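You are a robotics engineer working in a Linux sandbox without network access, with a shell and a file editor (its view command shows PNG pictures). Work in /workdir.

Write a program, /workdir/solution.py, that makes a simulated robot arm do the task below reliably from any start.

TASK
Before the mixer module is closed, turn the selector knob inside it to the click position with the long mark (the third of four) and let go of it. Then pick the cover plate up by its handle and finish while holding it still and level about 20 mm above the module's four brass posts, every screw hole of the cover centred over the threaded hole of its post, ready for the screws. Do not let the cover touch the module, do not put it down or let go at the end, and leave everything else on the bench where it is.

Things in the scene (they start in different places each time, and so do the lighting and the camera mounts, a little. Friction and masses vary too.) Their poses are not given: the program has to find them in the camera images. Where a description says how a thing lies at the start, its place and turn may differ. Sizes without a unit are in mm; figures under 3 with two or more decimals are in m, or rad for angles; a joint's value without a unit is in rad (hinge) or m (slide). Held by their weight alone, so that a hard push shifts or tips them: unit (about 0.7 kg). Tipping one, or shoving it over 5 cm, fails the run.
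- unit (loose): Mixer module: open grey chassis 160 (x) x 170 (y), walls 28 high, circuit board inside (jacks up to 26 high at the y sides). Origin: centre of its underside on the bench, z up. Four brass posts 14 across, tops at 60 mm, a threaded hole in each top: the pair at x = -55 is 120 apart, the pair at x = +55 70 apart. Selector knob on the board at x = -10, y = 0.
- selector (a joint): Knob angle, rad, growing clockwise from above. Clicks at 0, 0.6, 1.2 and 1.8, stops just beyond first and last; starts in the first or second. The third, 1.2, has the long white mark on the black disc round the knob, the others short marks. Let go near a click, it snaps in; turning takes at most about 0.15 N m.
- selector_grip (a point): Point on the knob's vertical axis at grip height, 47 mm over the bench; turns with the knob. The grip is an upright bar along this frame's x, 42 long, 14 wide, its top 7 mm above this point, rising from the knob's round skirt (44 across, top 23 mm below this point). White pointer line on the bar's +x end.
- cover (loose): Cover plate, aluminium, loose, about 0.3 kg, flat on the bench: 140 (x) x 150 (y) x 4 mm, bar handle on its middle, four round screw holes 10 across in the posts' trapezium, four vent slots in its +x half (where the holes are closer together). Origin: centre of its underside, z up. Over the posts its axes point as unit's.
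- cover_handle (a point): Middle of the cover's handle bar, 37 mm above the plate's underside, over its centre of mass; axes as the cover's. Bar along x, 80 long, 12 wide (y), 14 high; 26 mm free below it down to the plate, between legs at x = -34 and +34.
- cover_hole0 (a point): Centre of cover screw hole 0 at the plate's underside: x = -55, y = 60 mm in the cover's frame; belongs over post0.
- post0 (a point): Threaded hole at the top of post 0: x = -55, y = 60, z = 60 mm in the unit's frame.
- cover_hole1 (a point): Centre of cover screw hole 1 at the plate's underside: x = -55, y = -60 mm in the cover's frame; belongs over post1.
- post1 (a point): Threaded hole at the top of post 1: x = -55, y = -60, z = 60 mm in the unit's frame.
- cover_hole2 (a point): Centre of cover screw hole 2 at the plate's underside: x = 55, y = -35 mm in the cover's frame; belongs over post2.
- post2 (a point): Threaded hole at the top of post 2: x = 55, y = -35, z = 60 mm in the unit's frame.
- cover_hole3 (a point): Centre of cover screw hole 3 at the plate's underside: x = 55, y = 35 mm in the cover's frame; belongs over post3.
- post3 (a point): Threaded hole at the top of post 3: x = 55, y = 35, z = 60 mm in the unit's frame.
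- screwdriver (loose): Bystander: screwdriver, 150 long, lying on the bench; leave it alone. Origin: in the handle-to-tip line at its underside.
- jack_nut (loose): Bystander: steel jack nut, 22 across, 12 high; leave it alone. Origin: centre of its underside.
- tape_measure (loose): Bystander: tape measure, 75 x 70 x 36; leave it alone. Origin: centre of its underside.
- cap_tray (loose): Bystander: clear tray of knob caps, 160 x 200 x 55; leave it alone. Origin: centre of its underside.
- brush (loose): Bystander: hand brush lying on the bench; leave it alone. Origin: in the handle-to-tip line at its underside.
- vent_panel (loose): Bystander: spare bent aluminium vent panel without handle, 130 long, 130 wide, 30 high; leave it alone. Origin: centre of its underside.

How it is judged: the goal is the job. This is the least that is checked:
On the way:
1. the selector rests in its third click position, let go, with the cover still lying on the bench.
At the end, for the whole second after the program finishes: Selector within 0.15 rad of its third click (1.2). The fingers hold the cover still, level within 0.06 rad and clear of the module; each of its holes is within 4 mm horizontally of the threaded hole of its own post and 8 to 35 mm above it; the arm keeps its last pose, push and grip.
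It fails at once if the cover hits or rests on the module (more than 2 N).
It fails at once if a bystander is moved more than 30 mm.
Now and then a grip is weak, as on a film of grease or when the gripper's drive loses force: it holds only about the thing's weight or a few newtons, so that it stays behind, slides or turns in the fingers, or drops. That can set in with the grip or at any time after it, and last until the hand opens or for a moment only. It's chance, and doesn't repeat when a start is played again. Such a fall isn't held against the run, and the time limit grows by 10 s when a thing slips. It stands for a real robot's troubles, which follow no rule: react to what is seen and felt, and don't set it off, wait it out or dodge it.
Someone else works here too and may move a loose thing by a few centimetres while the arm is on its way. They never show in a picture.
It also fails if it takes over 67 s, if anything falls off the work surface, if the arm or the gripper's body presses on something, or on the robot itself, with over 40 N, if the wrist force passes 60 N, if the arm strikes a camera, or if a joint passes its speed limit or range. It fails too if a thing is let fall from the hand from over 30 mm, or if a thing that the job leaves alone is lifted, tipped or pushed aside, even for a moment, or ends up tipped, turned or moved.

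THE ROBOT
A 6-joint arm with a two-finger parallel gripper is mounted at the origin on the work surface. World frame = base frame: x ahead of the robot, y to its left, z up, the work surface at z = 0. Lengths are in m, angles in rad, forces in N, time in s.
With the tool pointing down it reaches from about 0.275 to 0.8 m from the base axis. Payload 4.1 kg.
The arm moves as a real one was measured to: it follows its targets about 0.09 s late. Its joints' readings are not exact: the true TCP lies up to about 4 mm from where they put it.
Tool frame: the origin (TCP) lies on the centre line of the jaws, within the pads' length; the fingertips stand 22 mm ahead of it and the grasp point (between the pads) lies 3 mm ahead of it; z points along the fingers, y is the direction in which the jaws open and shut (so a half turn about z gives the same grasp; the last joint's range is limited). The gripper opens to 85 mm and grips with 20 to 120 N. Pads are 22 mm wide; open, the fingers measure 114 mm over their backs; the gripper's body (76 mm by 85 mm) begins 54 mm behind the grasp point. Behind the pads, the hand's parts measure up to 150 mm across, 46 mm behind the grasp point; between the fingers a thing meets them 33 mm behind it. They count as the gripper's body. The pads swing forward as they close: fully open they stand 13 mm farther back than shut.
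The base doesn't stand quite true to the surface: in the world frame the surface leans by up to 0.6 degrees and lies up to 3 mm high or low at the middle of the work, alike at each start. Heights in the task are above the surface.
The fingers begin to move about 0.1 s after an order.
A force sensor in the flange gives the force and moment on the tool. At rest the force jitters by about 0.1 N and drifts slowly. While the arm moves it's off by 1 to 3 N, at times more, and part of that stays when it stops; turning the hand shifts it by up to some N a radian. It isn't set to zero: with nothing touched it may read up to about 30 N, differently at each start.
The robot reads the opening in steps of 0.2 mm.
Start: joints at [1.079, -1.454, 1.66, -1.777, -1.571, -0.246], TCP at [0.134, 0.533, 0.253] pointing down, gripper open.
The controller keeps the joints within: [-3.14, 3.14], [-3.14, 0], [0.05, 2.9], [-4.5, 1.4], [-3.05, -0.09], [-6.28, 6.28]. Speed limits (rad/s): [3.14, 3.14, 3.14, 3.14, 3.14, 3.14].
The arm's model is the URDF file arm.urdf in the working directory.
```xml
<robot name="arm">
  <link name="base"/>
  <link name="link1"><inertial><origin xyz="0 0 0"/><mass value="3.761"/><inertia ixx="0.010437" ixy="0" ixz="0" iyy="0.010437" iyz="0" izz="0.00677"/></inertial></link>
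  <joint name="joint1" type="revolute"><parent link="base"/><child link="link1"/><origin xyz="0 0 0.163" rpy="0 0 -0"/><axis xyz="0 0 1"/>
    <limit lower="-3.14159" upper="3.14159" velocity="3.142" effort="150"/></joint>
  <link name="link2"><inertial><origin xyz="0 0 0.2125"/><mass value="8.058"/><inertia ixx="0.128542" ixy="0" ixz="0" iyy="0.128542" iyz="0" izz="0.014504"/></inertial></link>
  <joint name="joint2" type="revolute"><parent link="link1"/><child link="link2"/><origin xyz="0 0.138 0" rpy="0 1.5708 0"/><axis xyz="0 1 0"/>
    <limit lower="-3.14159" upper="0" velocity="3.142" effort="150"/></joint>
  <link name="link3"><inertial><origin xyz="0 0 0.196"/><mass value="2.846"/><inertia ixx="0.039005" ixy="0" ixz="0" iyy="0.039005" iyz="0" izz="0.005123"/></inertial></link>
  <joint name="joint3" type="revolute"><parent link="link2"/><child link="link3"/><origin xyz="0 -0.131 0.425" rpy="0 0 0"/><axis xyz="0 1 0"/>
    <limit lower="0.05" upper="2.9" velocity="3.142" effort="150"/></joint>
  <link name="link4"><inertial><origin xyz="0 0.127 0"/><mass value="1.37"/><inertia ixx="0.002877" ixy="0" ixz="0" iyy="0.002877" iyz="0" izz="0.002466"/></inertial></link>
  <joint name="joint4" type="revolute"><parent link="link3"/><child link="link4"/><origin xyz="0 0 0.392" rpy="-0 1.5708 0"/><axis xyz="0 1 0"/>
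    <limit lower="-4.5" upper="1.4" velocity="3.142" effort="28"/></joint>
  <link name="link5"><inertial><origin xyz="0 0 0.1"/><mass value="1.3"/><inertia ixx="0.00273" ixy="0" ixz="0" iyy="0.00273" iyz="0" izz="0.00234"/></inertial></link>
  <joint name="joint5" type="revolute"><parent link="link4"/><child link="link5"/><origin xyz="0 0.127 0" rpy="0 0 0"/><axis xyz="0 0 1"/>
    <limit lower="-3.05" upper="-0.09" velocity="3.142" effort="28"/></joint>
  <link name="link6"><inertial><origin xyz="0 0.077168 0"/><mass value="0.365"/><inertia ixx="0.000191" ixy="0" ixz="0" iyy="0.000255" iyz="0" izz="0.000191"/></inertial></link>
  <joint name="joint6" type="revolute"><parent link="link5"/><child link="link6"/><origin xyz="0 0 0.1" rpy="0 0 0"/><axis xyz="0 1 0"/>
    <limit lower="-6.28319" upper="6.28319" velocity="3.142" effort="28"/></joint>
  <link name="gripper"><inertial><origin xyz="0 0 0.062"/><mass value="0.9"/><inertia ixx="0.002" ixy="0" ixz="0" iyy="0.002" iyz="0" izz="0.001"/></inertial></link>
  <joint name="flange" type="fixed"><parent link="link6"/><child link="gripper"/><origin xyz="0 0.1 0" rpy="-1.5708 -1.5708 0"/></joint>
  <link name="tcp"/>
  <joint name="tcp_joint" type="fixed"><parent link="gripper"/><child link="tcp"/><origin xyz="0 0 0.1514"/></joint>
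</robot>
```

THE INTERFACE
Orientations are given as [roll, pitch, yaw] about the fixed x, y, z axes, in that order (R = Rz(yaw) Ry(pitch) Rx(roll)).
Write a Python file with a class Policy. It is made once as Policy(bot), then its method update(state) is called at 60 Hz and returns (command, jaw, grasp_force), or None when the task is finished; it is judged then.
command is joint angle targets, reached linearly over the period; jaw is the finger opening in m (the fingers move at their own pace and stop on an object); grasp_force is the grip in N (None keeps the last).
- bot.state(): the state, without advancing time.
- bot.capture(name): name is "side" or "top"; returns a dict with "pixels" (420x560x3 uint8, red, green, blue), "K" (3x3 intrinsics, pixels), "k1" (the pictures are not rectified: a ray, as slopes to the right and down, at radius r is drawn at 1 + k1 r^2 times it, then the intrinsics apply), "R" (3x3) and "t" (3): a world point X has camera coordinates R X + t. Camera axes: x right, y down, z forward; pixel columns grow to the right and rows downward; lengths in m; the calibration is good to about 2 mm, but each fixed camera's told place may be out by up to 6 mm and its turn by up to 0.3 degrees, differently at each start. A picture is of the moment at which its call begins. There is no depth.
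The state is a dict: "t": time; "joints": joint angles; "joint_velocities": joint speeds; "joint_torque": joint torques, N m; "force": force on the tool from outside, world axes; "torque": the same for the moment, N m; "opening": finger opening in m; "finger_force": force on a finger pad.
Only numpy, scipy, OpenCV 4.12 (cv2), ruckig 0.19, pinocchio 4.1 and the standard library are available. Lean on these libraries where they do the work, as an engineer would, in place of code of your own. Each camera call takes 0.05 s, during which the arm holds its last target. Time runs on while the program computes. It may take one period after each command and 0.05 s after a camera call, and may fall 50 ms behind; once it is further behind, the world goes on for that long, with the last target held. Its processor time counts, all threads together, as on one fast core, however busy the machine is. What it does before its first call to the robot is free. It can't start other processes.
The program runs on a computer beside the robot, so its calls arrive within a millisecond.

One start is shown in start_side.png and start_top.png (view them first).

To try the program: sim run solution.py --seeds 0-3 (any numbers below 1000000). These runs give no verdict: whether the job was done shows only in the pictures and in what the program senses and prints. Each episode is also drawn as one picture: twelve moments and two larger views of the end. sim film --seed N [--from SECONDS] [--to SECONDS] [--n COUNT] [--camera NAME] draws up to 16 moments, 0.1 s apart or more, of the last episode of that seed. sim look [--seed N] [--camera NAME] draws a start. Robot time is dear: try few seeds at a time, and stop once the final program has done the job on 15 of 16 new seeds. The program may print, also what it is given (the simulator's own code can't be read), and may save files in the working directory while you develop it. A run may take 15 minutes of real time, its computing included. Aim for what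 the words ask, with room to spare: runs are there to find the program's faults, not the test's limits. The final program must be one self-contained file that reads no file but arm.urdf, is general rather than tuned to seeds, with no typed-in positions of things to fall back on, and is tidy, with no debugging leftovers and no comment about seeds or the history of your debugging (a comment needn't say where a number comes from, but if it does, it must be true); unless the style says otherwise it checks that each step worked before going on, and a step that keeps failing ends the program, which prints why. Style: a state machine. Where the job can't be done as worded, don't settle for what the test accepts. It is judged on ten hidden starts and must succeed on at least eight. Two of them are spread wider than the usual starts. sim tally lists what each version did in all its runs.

View /workdir/start_side.png

View /workdir/start_top.png

```bash
cd /workdir; ls -la; sim --help; nproc; python3 -V
```

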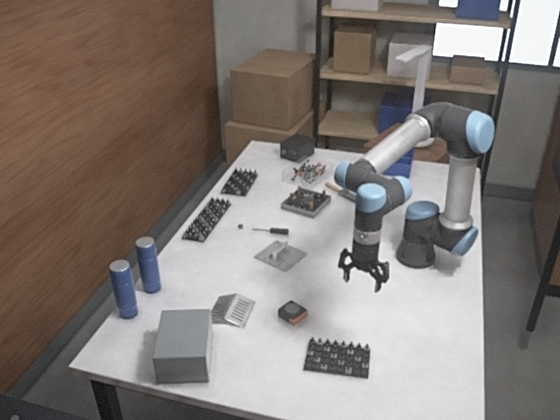

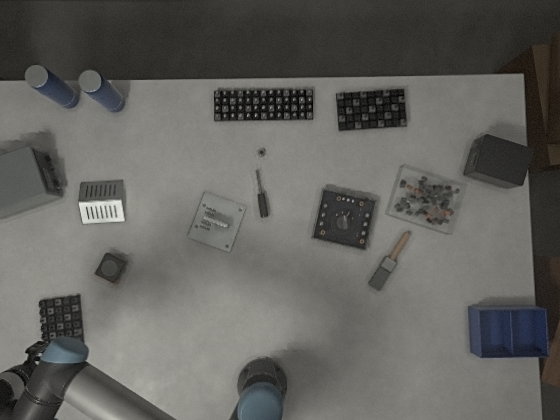

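```text
total 620
drwxr-xr-x  3 agent agent   4096 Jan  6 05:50 .
drwxr-xr-x 23 root  root    4096 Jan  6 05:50 ..
-rw-r--r--  1 agent agent   2853 Jan  1  1970 arm.urdf
drwxr-xr-x  2 agent agent   4096 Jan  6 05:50 pics
-rw-r--r--  1 agent agent 326827 Jan  1  1970 start_side.png
-rw-r--r--  1 agent agent 289487 Jan  1  1970 start_top.png
usage: sim [-h] {run,look,film,tally} ...

positional arguments:
  {run,look,film,tally}

options:
  -h, --help            show this help message and exit
4
Python 3.13.15
```

```bash
cd /workdir; sim run --help; sim look --help; sim film --help; sim tally --help; ls pics; cat arm.urdf | head -5; python3 -c "
import cv2
for n,b in (('top',(170,130,410,310)),('side',(220,150,400,285))):
    i=cv2.imread(f'start_{n}.png');print(i.shape)
    cv2.imwrite(f'/tmp/z_{n}.png',cv2.resize(i[b[1]:b[3],b[0]:b[2]],None,fx=6,fy=6,interpolation=cv2.INTER_CUBIC))
"; pip list 2>/dev/null
```

View /tmp/z_top.png

View /tmp/z_side.png

```text
usage: sim run [-h] [--seeds SEEDS] [--film] program

positional arguments:
  program

options:
  -h, --help     show this help message and exit
  --seeds SEEDS
  --film
usage: sim look [-h] [--seed SEED] [--camera CAMERA]

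options:
  -h, --help       show this help message and exit
  --seed SEED
  --camera CAMERA
usage: sim film [-h] [--seed SEED] [--from START] [--to STOP] [--n N]
                [--camera CAMERA]

options:
  -h, --help       show this help message and exit
  --seed SEED
  --from START
  --to STOP
  --n N
  --camera CAMERA
usage: sim tally [-h] [program]

positional arguments:
  program

options:
  -h, --help  show this help message and exit
<robot name="arm">
  <link name="base"/>
  <link name="link1"><inertial><origin xyz="0 0 0"/><mass value="3.761"/><inertia ixx="0.010437" ixy="0" ixz="0" iyy="0.010437" iyz="0" izz="0.00677"/></inertial></link>
  <joint name="joint1" type="revolute"><parent link="base"/><child link="link1"/><origin xyz="0 0 0.163" rpy="0 0 -0"/><axis xyz="0 0 1"/>
    <limit lower="-3.14159" upper="3.14159" velocity="3.142" effort="150"/></joint>
(420, 560, 3)
(420, 560, 3)
```

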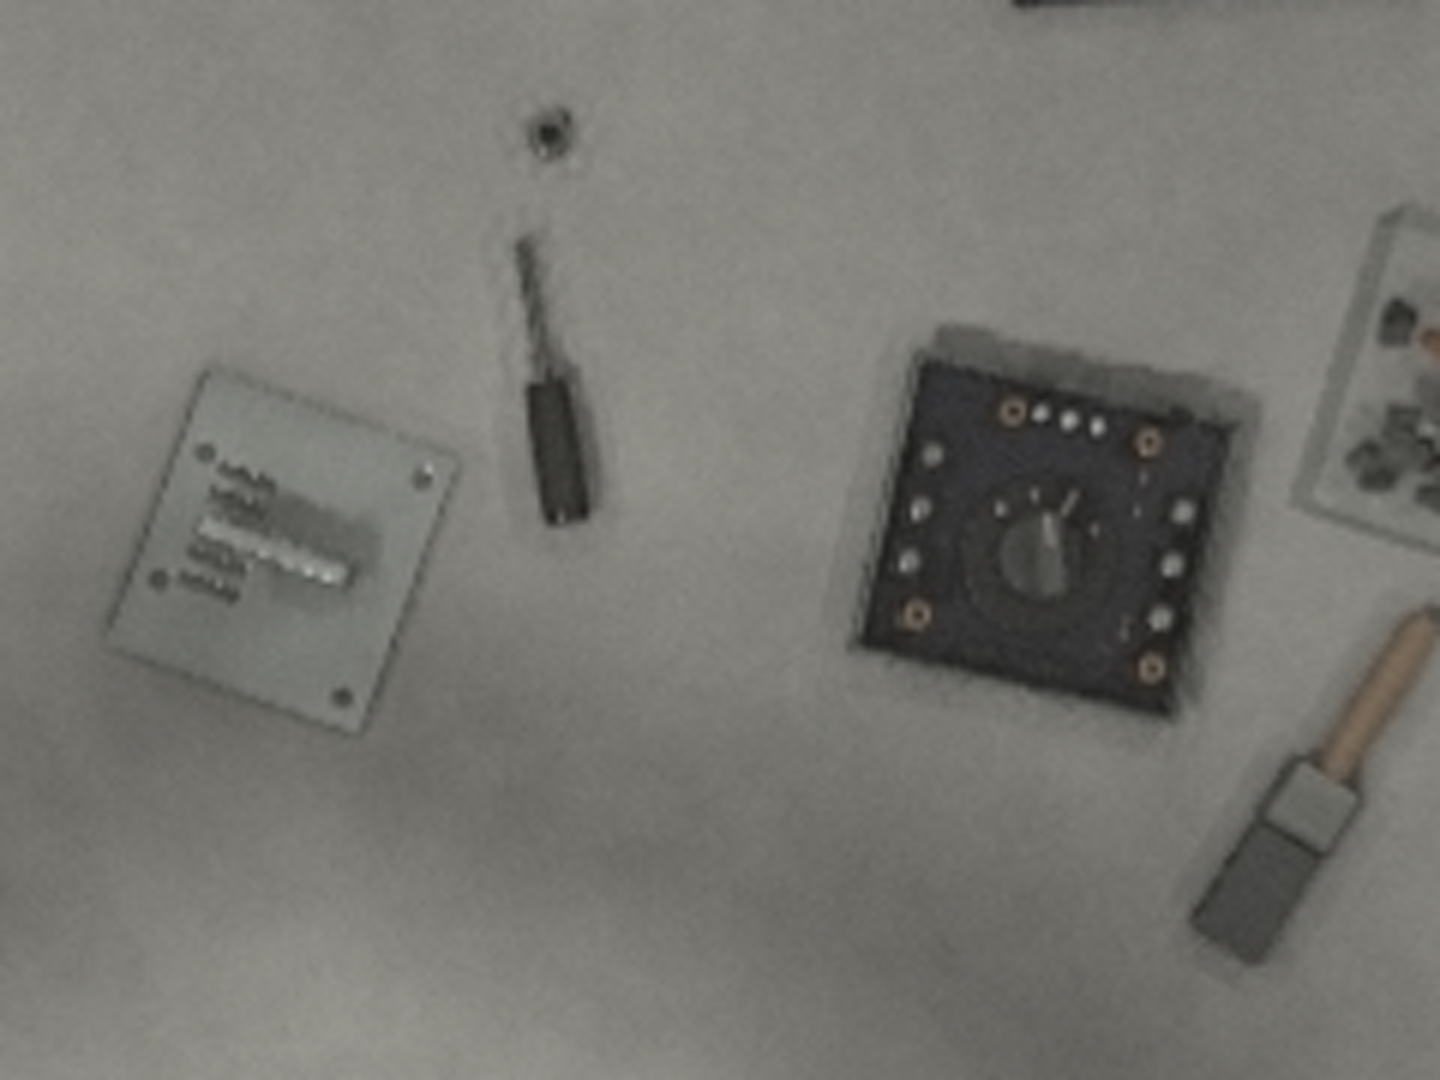

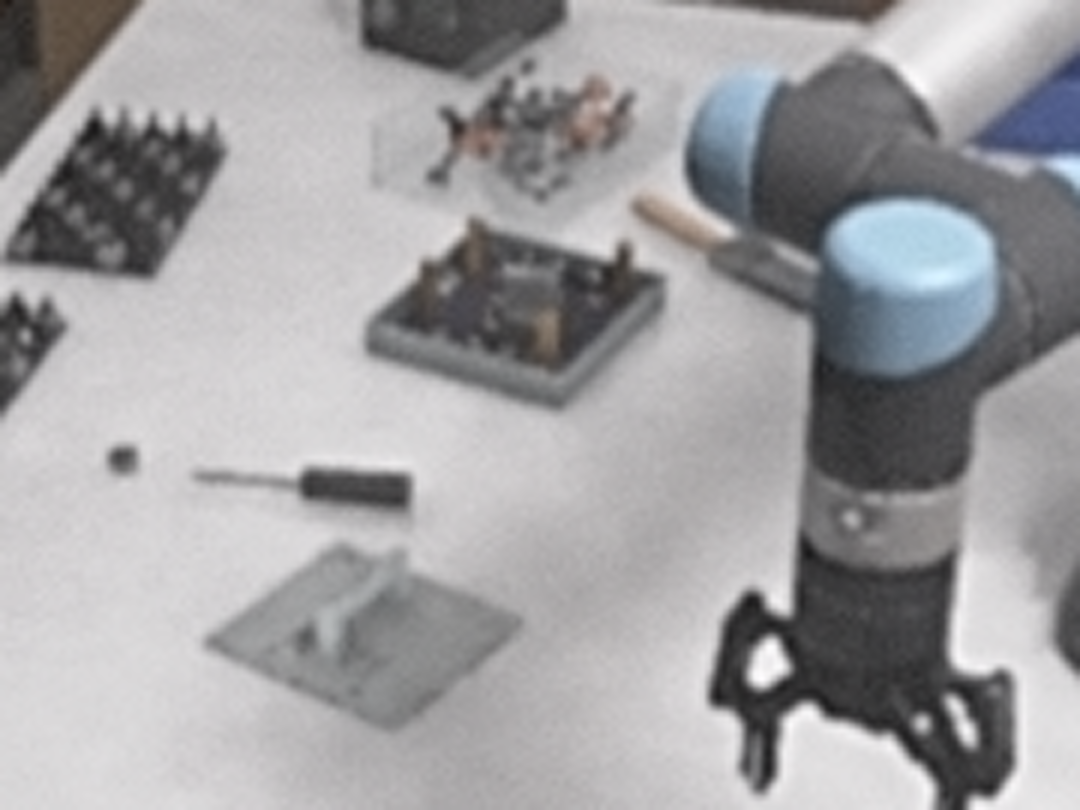

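```bash
cd /workdir; mkdir -p dev data; cat > dev/grab.py <<'E'
import numpy as np, pickle, time, os
class Policy:
    def __init__(s,bot):
        s.bot=bot
    def update(s,st):
        d={'top':[s.bot.capture('top') for _ in range(4)],'side':[s.bot.capture('side') for _ in range(4)],'st':st}
        n=len([f for f in os.listdir('data') if f.startswith('s')])
        name='data/s%d.pkl'%time.time_ns()
        pickle.dump(d,open(name,'wb'))
        np.set_printoptions(precision=4,suppress=True)
        print(name)
        for c in('top','side'):
            c=d[c][0];print(np.array(c['K']).ravel(),c['k1'],-np.array(c['R']).T@c['t'],np.array(c['R'])[2])
        print(st)
        return None
E
time sim run dev/grab.py --seeds 0-11; ls data pics
```

```text
seed 0: ran (1.7 s)
  peaks (forces smoothed over 0.04 s; joint_speed as a share of its limit): {'wrist_N': 0.02, 'joint_speed': 0.0}
  printed:
    data/s1799214693459591828.pkl
    [456.339    0.     277.5464   0.     456.339  210.1719   0.       0.
       1.    ] 0.028884934551600624 [ 0.4304 -0.0725  1.4309] [ 0.063   0.0068 -0.998 ]
    [560.7317   0.     287.3432   0.     560.7317 210.0221   0.       0.
       1.    ] -0.0675192717366122 [0.0191 1.7736 1.251 ] [ 0.2211 -0.8176 -0.5316]
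    {'t': 0.0, 'joints': array([ 1.0789, -1.4535,  1.66  , -1.7773, -1.5708, -0.2461]), 'joint_velocities': array([ 0.0014, -0.0012, -0.0034, -0.0009, -0.0031,  0.0002]), 'joint_torque': array([ -0.0993, -28.1857, -22.6279,  -2.5384,  -0.0203,   0.0128]), 'force': array([  3.6213,   6.806 , -11.3902]), 'torque': array([ 0.1777, -0.2198, -0.0735]), 'finger_force': 0.0, 'opening': 0.085476}
seed 1: ran (1.7 s)
  peaks (forces smoothed over 0.04 s; joint_speed as a share of its limit): {'wrist_N': 0.02, 'joint_speed': 0.0}
  printed:
    data/s1799214693156971379.pkl
    [456.339    0.     277.5464   0.     456.339  210.1719   0.       0.
       1.    ] 0.028884934551600624 [ 0.413  -0.0621  1.4521] [ 0.0712  0.0102 -0.9974]
    [560.7317   0.     287.3432   0.     560.7317 210.0221   0.       0.
       1.    ] -0.0675192717366122 [0.0187 1.7878 1.2656] [ 0.2188 -0.8169 -0.5337]
    {'t': 0.0, 'joints': array([ 1.0789, -1.4535,  1.66  , -1.7773, -1.5708, -0.2461]), 'joint_velocities': array([-0.0009,  0.0004, -0.0029,  0.0003,  0.0031,  0.003 ]), 'joint_torque': array([ -0.0924, -28.2276, -22.6121,  -2.5337,   0.015 ,   0.0298]), 'force': array([ 0.971 , -6.5982, -2.9401]), 'torque': array([-0.0631,  0.0287, -0.0652]), 'finger_force': 0.0, 'opening': 0.085476}
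seed 2: ran (1.7 s)
  peaks (forces smoothed over 0.04 s; joint_speed as a share of its limit): {'wrist_N': 0.02, 'joint_speed': 0.0}
  printed:
    data/s1799214693689724618.pkl
    [456.339    0.     277.5464   0.     456.339  210.1719   0.       0.
       1.    ] 0.028884934551600624 [ 0.4244 -0.0452  1.4575] [ 0.0682 -0.0117 -0.9976]
    [560.7317   0.     287.3432   0.     560.7317 210.0221   0.       0.
       1.    ] -0.0675192717366122 [0.0151 1.7915 1.2874] [ 0.2285 -0.8124 -0.5364]
    {'t': 0.0, 'joints': array([ 1.0789, -1.4535,  1.66  , -1.7773, -1.5708, -0.2461]), 'joint_velocities': array([-0.0013, -0.0016,  0.0019,  0.0016,  0.0015, -0.0022]), 'joint_torque': array([ -0.0992, -28.2558, -22.6292,  -2.5391,  -0.0174,  -0.0229]), 'force': array([-0.2721, -2.424 , -9.804 ]), 'torque': array([ 0.0701,  0.141 , -0.0349]), 'finger_force': 0.0, 'opening': 0.085476}
seed 3: ran (1.7 s)
  peaks (forces smoothed over 0.04 s; joint_speed as a share of its limit): {'wrist_N': 0.02, 'joint_speed': 0.0}
  printed:
    data/s1799214693497265456.pkl
    [456.339    0.     277.5464   0.     456.339  210.1719   0.       0.
       1.    ] 0.028884934551600624 [ 0.4374 -0.062   1.4582] [ 0.0423  0.0167 -0.999 ]
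    [560.7317   0.     287.3432   0.     560.7317 210.0221   0.       0.
       1.    ] -0.0675192717366122 [-0.0013  1.7974  1.252 ] [ 0.2228 -0.8274 -0.5155]
    {'t': 0.0, 'joints': array([ 1.0789, -1.4535,  1.66  , -1.7773, -1.5708, -0.2461]), 'joint_velocities': array([-0.0018,  0.0014,  0.0002,  0.0023, -0.0011, -0.0015]), 'joint_torque': array([ -0.1259, -28.303 , -22.6364,  -2.5033,  -0.0023,  -0.0045]), 'force': array([3.2459, 0.066 , 0.4575]), 'torque': array([-0.006 , -0.0416, -0.016 ]), 'finger_force': 0.0, 'opening': 0.085476}
seed 4: ran (1.7 s)
  peaks (forces smoothed over 0.04 s; joint_speed as a share of its limit): {'wrist_N': 0.02, 'joint_speed': 0.0}
  printed:
    data/s1799214703097031422.pkl
    [456.339    0.     277.5464   0.     456.339  210.1719   0.       0.
       1.    ] 0.028884934551600624 [ 0.414  -0.0752  1.4554] [ 0.0742  0.0221 -0.997 ]
    [560.7317   0.     287.3432   0.     560.7317 210.0221   0.       0.
       1.    ] -0.0675192717366122 [0.0344 1.7605 1.2798] [ 0.2059 -0.8156 -0.5407]
    {'t': 0.0, 'joints': array([ 1.0789, -1.4535,  1.66  , -1.7773, -1.5708, -0.2461]), 'joint_velocities': array([-0.0006,  0.0006, -0.0011, -0.001 , -0.0019,  0.0009]), 'joint_torque': array([ -0.1048, -28.2805, -22.6365,  -2.5264,  -0.0459,  -0.0174]), 'force': array([-8.1679, -0.755 , -2.4293]), 'torque': array([ 0.005 ,  0.2554, -0.0753]), 'finger_force': 0.0, 'opening': 0.085476}
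seed 5: ran (1.7 s)
  peaks (forces smoothed over 0.04 s; joint_speed as a share of its limit): {'wrist_N': 0.02, 'joint_speed': 0.0}
  printed:
    data/s1799214702205428341.pkl
    [456.339    0.     277.5464   0.     456.339  210.1719   0.       0.
       1.    ] 0.028884934551600624 [ 0.4229 -0.0502  1.4432] [ 0.0589 -0.0067 -0.9982]
    [560.7317   0.     287.3432   0.     560.7317 210.0221   0.       0.
       1.    ] -0.0675192717366122 [0.0018 1.7844 1.2711] [ 0.2265 -0.8188 -0.5275]
    {'t': 0.0, 'joints': array([ 1.0789, -1.4535,  1.66  , -1.7773, -1.5708, -0.2461]), 'joint_velocities': array([ 0.0007,  0.0032, -0.0017, -0.0024,  0.0006,  0.0001]), 'joint_torque': array([ -0.1016, -28.3391, -22.6685,  -2.5117,  -0.0545,   0.0149]), 'force': array([ 1.4933, -7.9819, -1.5839]), 'torque': array([-0.4822, -0.1572,  0.3234]), 'finger_force': 0.0, 'opening': 0.085476}
seed 6: ran (1.7 s)
  peaks (forces smoothed over 0.04 s; joint_speed as a share of its limit): {'wrist_N': 0.02, 'joint_speed': 0.0}
  printed:
    data/s1799214702585274281.pkl
    [456.339    0.     277.5464   0.     456.339  210.1719   0.       0.
       1.    ] 0.028884934551600624 [ 0.4501 -0.0762  1.4453] [ 0.0497  0.0067 -0.9987]
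    [560.7317   0.     287.3432   0.     560.7317 210.0221   0.       0.
       1.    ] -0.0675192717366122 [0.0193 1.774  1.2643] [ 0.2153 -0.8241 -0.524 ]
    {'t': 0.0, 'joints': array([ 1.0789, -1.4535,  1.66  , -1.7773, -1.5708, -0.2461]), 'joint_velocities': array([-0.002 ,  0.0026,  0.0001, -0.0012, -0.0015,  0.0012]), 'joint_torque': array([ -0.1147, -28.2839, -22.6313,  -2.4965,   0.0132,   0.0143]), 'force': array([-3.4891,  9.106 ,  1.0009]), 'torque': array([0.2417, 0.0706, 0.1076]), 'finger_force': 0.0, 'opening': 0.085476}
seed 7: ran (1.7 s)
  peaks (forces smoothed over 0.04 s; joint_speed as a share of its limit): {'wrist_N': 0.02, 'joint_speed': 0.0}
  printed:
    data/s1799214703079929252.pkl
    [456.339    0.     277.5464   0.     456.339  210.1719   0.       0.
       1.    ] 0.028884934551600624 [ 0.4097 -0.0714  1.436 ] [ 0.074   0.0226 -0.997 ]
    [560.7317   0.     287.3432   0.     560.7317 210.0221   0.       0.
       1.    ] -0.0675192717366122 [0.0007 1.7692 1.2715] [ 0.225  -0.8092 -0.5428]
    {'t': 0.0, 'joints': array([ 1.0789, -1.4535,  1.66  , -1.7773, -1.5708, -0.2461]), 'joint_velocities': array([-0.0015, -0.0001,  0.    ,  0.0007,  0.0022, -0.0017]), 'joint_torque': array([ -0.1056, -28.2479, -22.6572,  -2.466 ,  -0.0418,  -0.0444]), 'force': array([ 1.9234, -6.3861,  0.6888]), 'torque': array([-0.1265, -0.0443,  0.0041]), 'finger_force': 0.0, 'opening': 0.085476}
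seed 8: ran (1.7 s)
  peaks (forces smoothed over 0.04 s; joint_speed as a share of its limit): {'wrist_N': 0.02, 'joint_speed': 0.0}
  printed:
    data/s1799214711833480964.pkl
    [456.339    0.     277.5464   0.     456.339  210.1719   0.       0.
       1.    ] 0.028884934551600624 [ 0.4449 -0.0536  1.4479] [ 0.0488 -0.0118 -0.9987]
    [560.7317   0.     287.3432   0.     560.7317 210.0221   0.       0.
       1.    ] -0.0675192717366122 [0.0339 1.7749 1.2896] [ 0.2131 -0.8174 -0.5352]
    {'t': 0.0, 'joints': array([ 1.0789, -1.4535,  1.66  , -1.7773, -1.5708, -0.2461]), 'joint_velocities': array([-0.0014,  0.0009, -0.    ,  0.0005, -0.0004,  0.001 ]), 'joint_torque': array([ -0.1104, -28.3096, -22.6838,  -2.467 ,  -0.0499,  -0.0112]), 'force': array([-0.1769,  0.2312,  5.8097]), 'torque': array([-0.0773,  0.0814, -0.0027]), 'finger_force': 0.0, 'opening': 0.085476}
seed 9: ran (1.7 s)
  peaks (forces smoothed over 0.04 s; joint_speed as a share of its limit): {'wrist_N': 0.02, 'joint_speed': 0.0}
  printed:
    data/s1799214712619696399.pkl
    [456.339    0.     277.5464   0.     456.339  210.1719   0.       0.
       1.    ] 0.028884934551600624 [ 0.4233 -0.0628  1.4567] [ 0.0712  0.0047 -0.9975]
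    [560.7317   0.     287.3432   0.     560.7317 210.0221   0.       0.
       1.    ] -0.0675192717366122 [0.0323 1.7899 1.2738] [ 0.2213 -0.8131 -0.5385]
    {'t': 0.0, 'joints': array([ 1.0789, -1.4535,  1.66  , -1.7773, -1.5708, -0.2461]), 'joint_velocities': array([-0.0025, -0.0012, -0.0011,  0.0003,  0.0001, -0.0014]), 'joint_torque': array([ -0.1258, -28.2631, -22.628 ,  -2.5551,  -0.0487,   0.0419]), 'force': array([-3.5311, -2.3533, -4.9521]), 'torque': array([ 0.0719, -0.1094, -0.0063]), 'finger_force': 0.0, 'opening': 0.085476}
seed 10: ran (1.7 s)
  peaks (forces smoothed over 0.04 s; joint_speed as a share of its limit): {'wrist_N': 0.02, 'joint_speed': 0.0}
  printed:
    data/s1799214713045208695.pkl
    [456.339    0.     277.5464   0.     456.339  210.1719   0.       0.
       1.    ] 0.028884934551600624 [ 0.4498 -0.0719  1.4621] [ 0.0301  0.0043 -0.9995]
    [560.7317   0.     287.3432   0.     560.7317 210.0221   0.       0.
       1.    ] -0.0675192717366122 [0.0363 1.7921 1.2901] [ 0.2137 -0.8153 -0.5381]
    {'t': 0.0, 'joints': array([ 1.0789, -1.4535,  1.66  , -1.7773, -1.5708, -0.2461]), 'joint_velocities': array([ 0.0008,  0.0008,  0.0018, -0.0006,  0.0004,  0.0003]), 'joint_torque': array([ -0.1249, -28.2937, -22.6603,  -2.4978,   0.0237,   0.0013]), 'force': array([ 2.3618, 11.8579,  6.91  ]), 'torque': array([-0.4527, -0.087 ,  0.3181]), 'finger_force': 0.0, 'opening': 0.085476}
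seed 11: ran (1.7 s)
  peaks (forces smoothed over 0.04 s; joint_speed as a share of its limit): {'wrist_N': 0.02, 'joint_speed': 0.0}
  printed:
    data/s1799214713071001617.pkl
    [456.339    0.     277.5464   0.     456.339  210.1719   0.       0.
       1.    ] 0.028884934551600624 [ 0.42   -0.0703  1.4625] [ 0.065   0.0199 -0.9977]
    [560.7317   0.     287.3432   0.     560.7317 210.0221   0.       0.
       1.    ] -0.0675192717366122 [0.026  1.7711 1.2935] [ 0.2116 -0.8088 -0.5487]
    {'t': 0.0, 'joints': array([ 1.0789, -1.4535,  1.66  , -1.7773, -1.5708, -0.2461]), 'joint_velocities': array([ 0.0011, -0.001 , -0.0031, -0.0023, -0.0009, -0.0006]), 'joint_torque': array([ -0.1279, -28.2953, -22.6797,  -2.4703,  -0.0046,  -0.0675]), 'force': array([-5.3509,  3.4595, -4.1463]), 'torque': array([-0.0515, -0.036 ,  0.0447]), 'finger_force': 0.0, 'opening': 0.085476}
12 run
data:
s1799214693156971379.pkl
s1799214693459591828.pkl
s1799214693497265456.pkl
s1799214693689724618.pkl
s1799214702205428341.pkl
s1799214702585274281.pkl
s1799214703079929252.pkl
s1799214703097031422.pkl
s1799214711833480964.pkl
s1799214712619696399.pkl
s1799214713045208695.pkl
s1799214713071001617.pkl

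pics:

real	0m30.538s
user	0m0.060s
sys	0m0.000s
```

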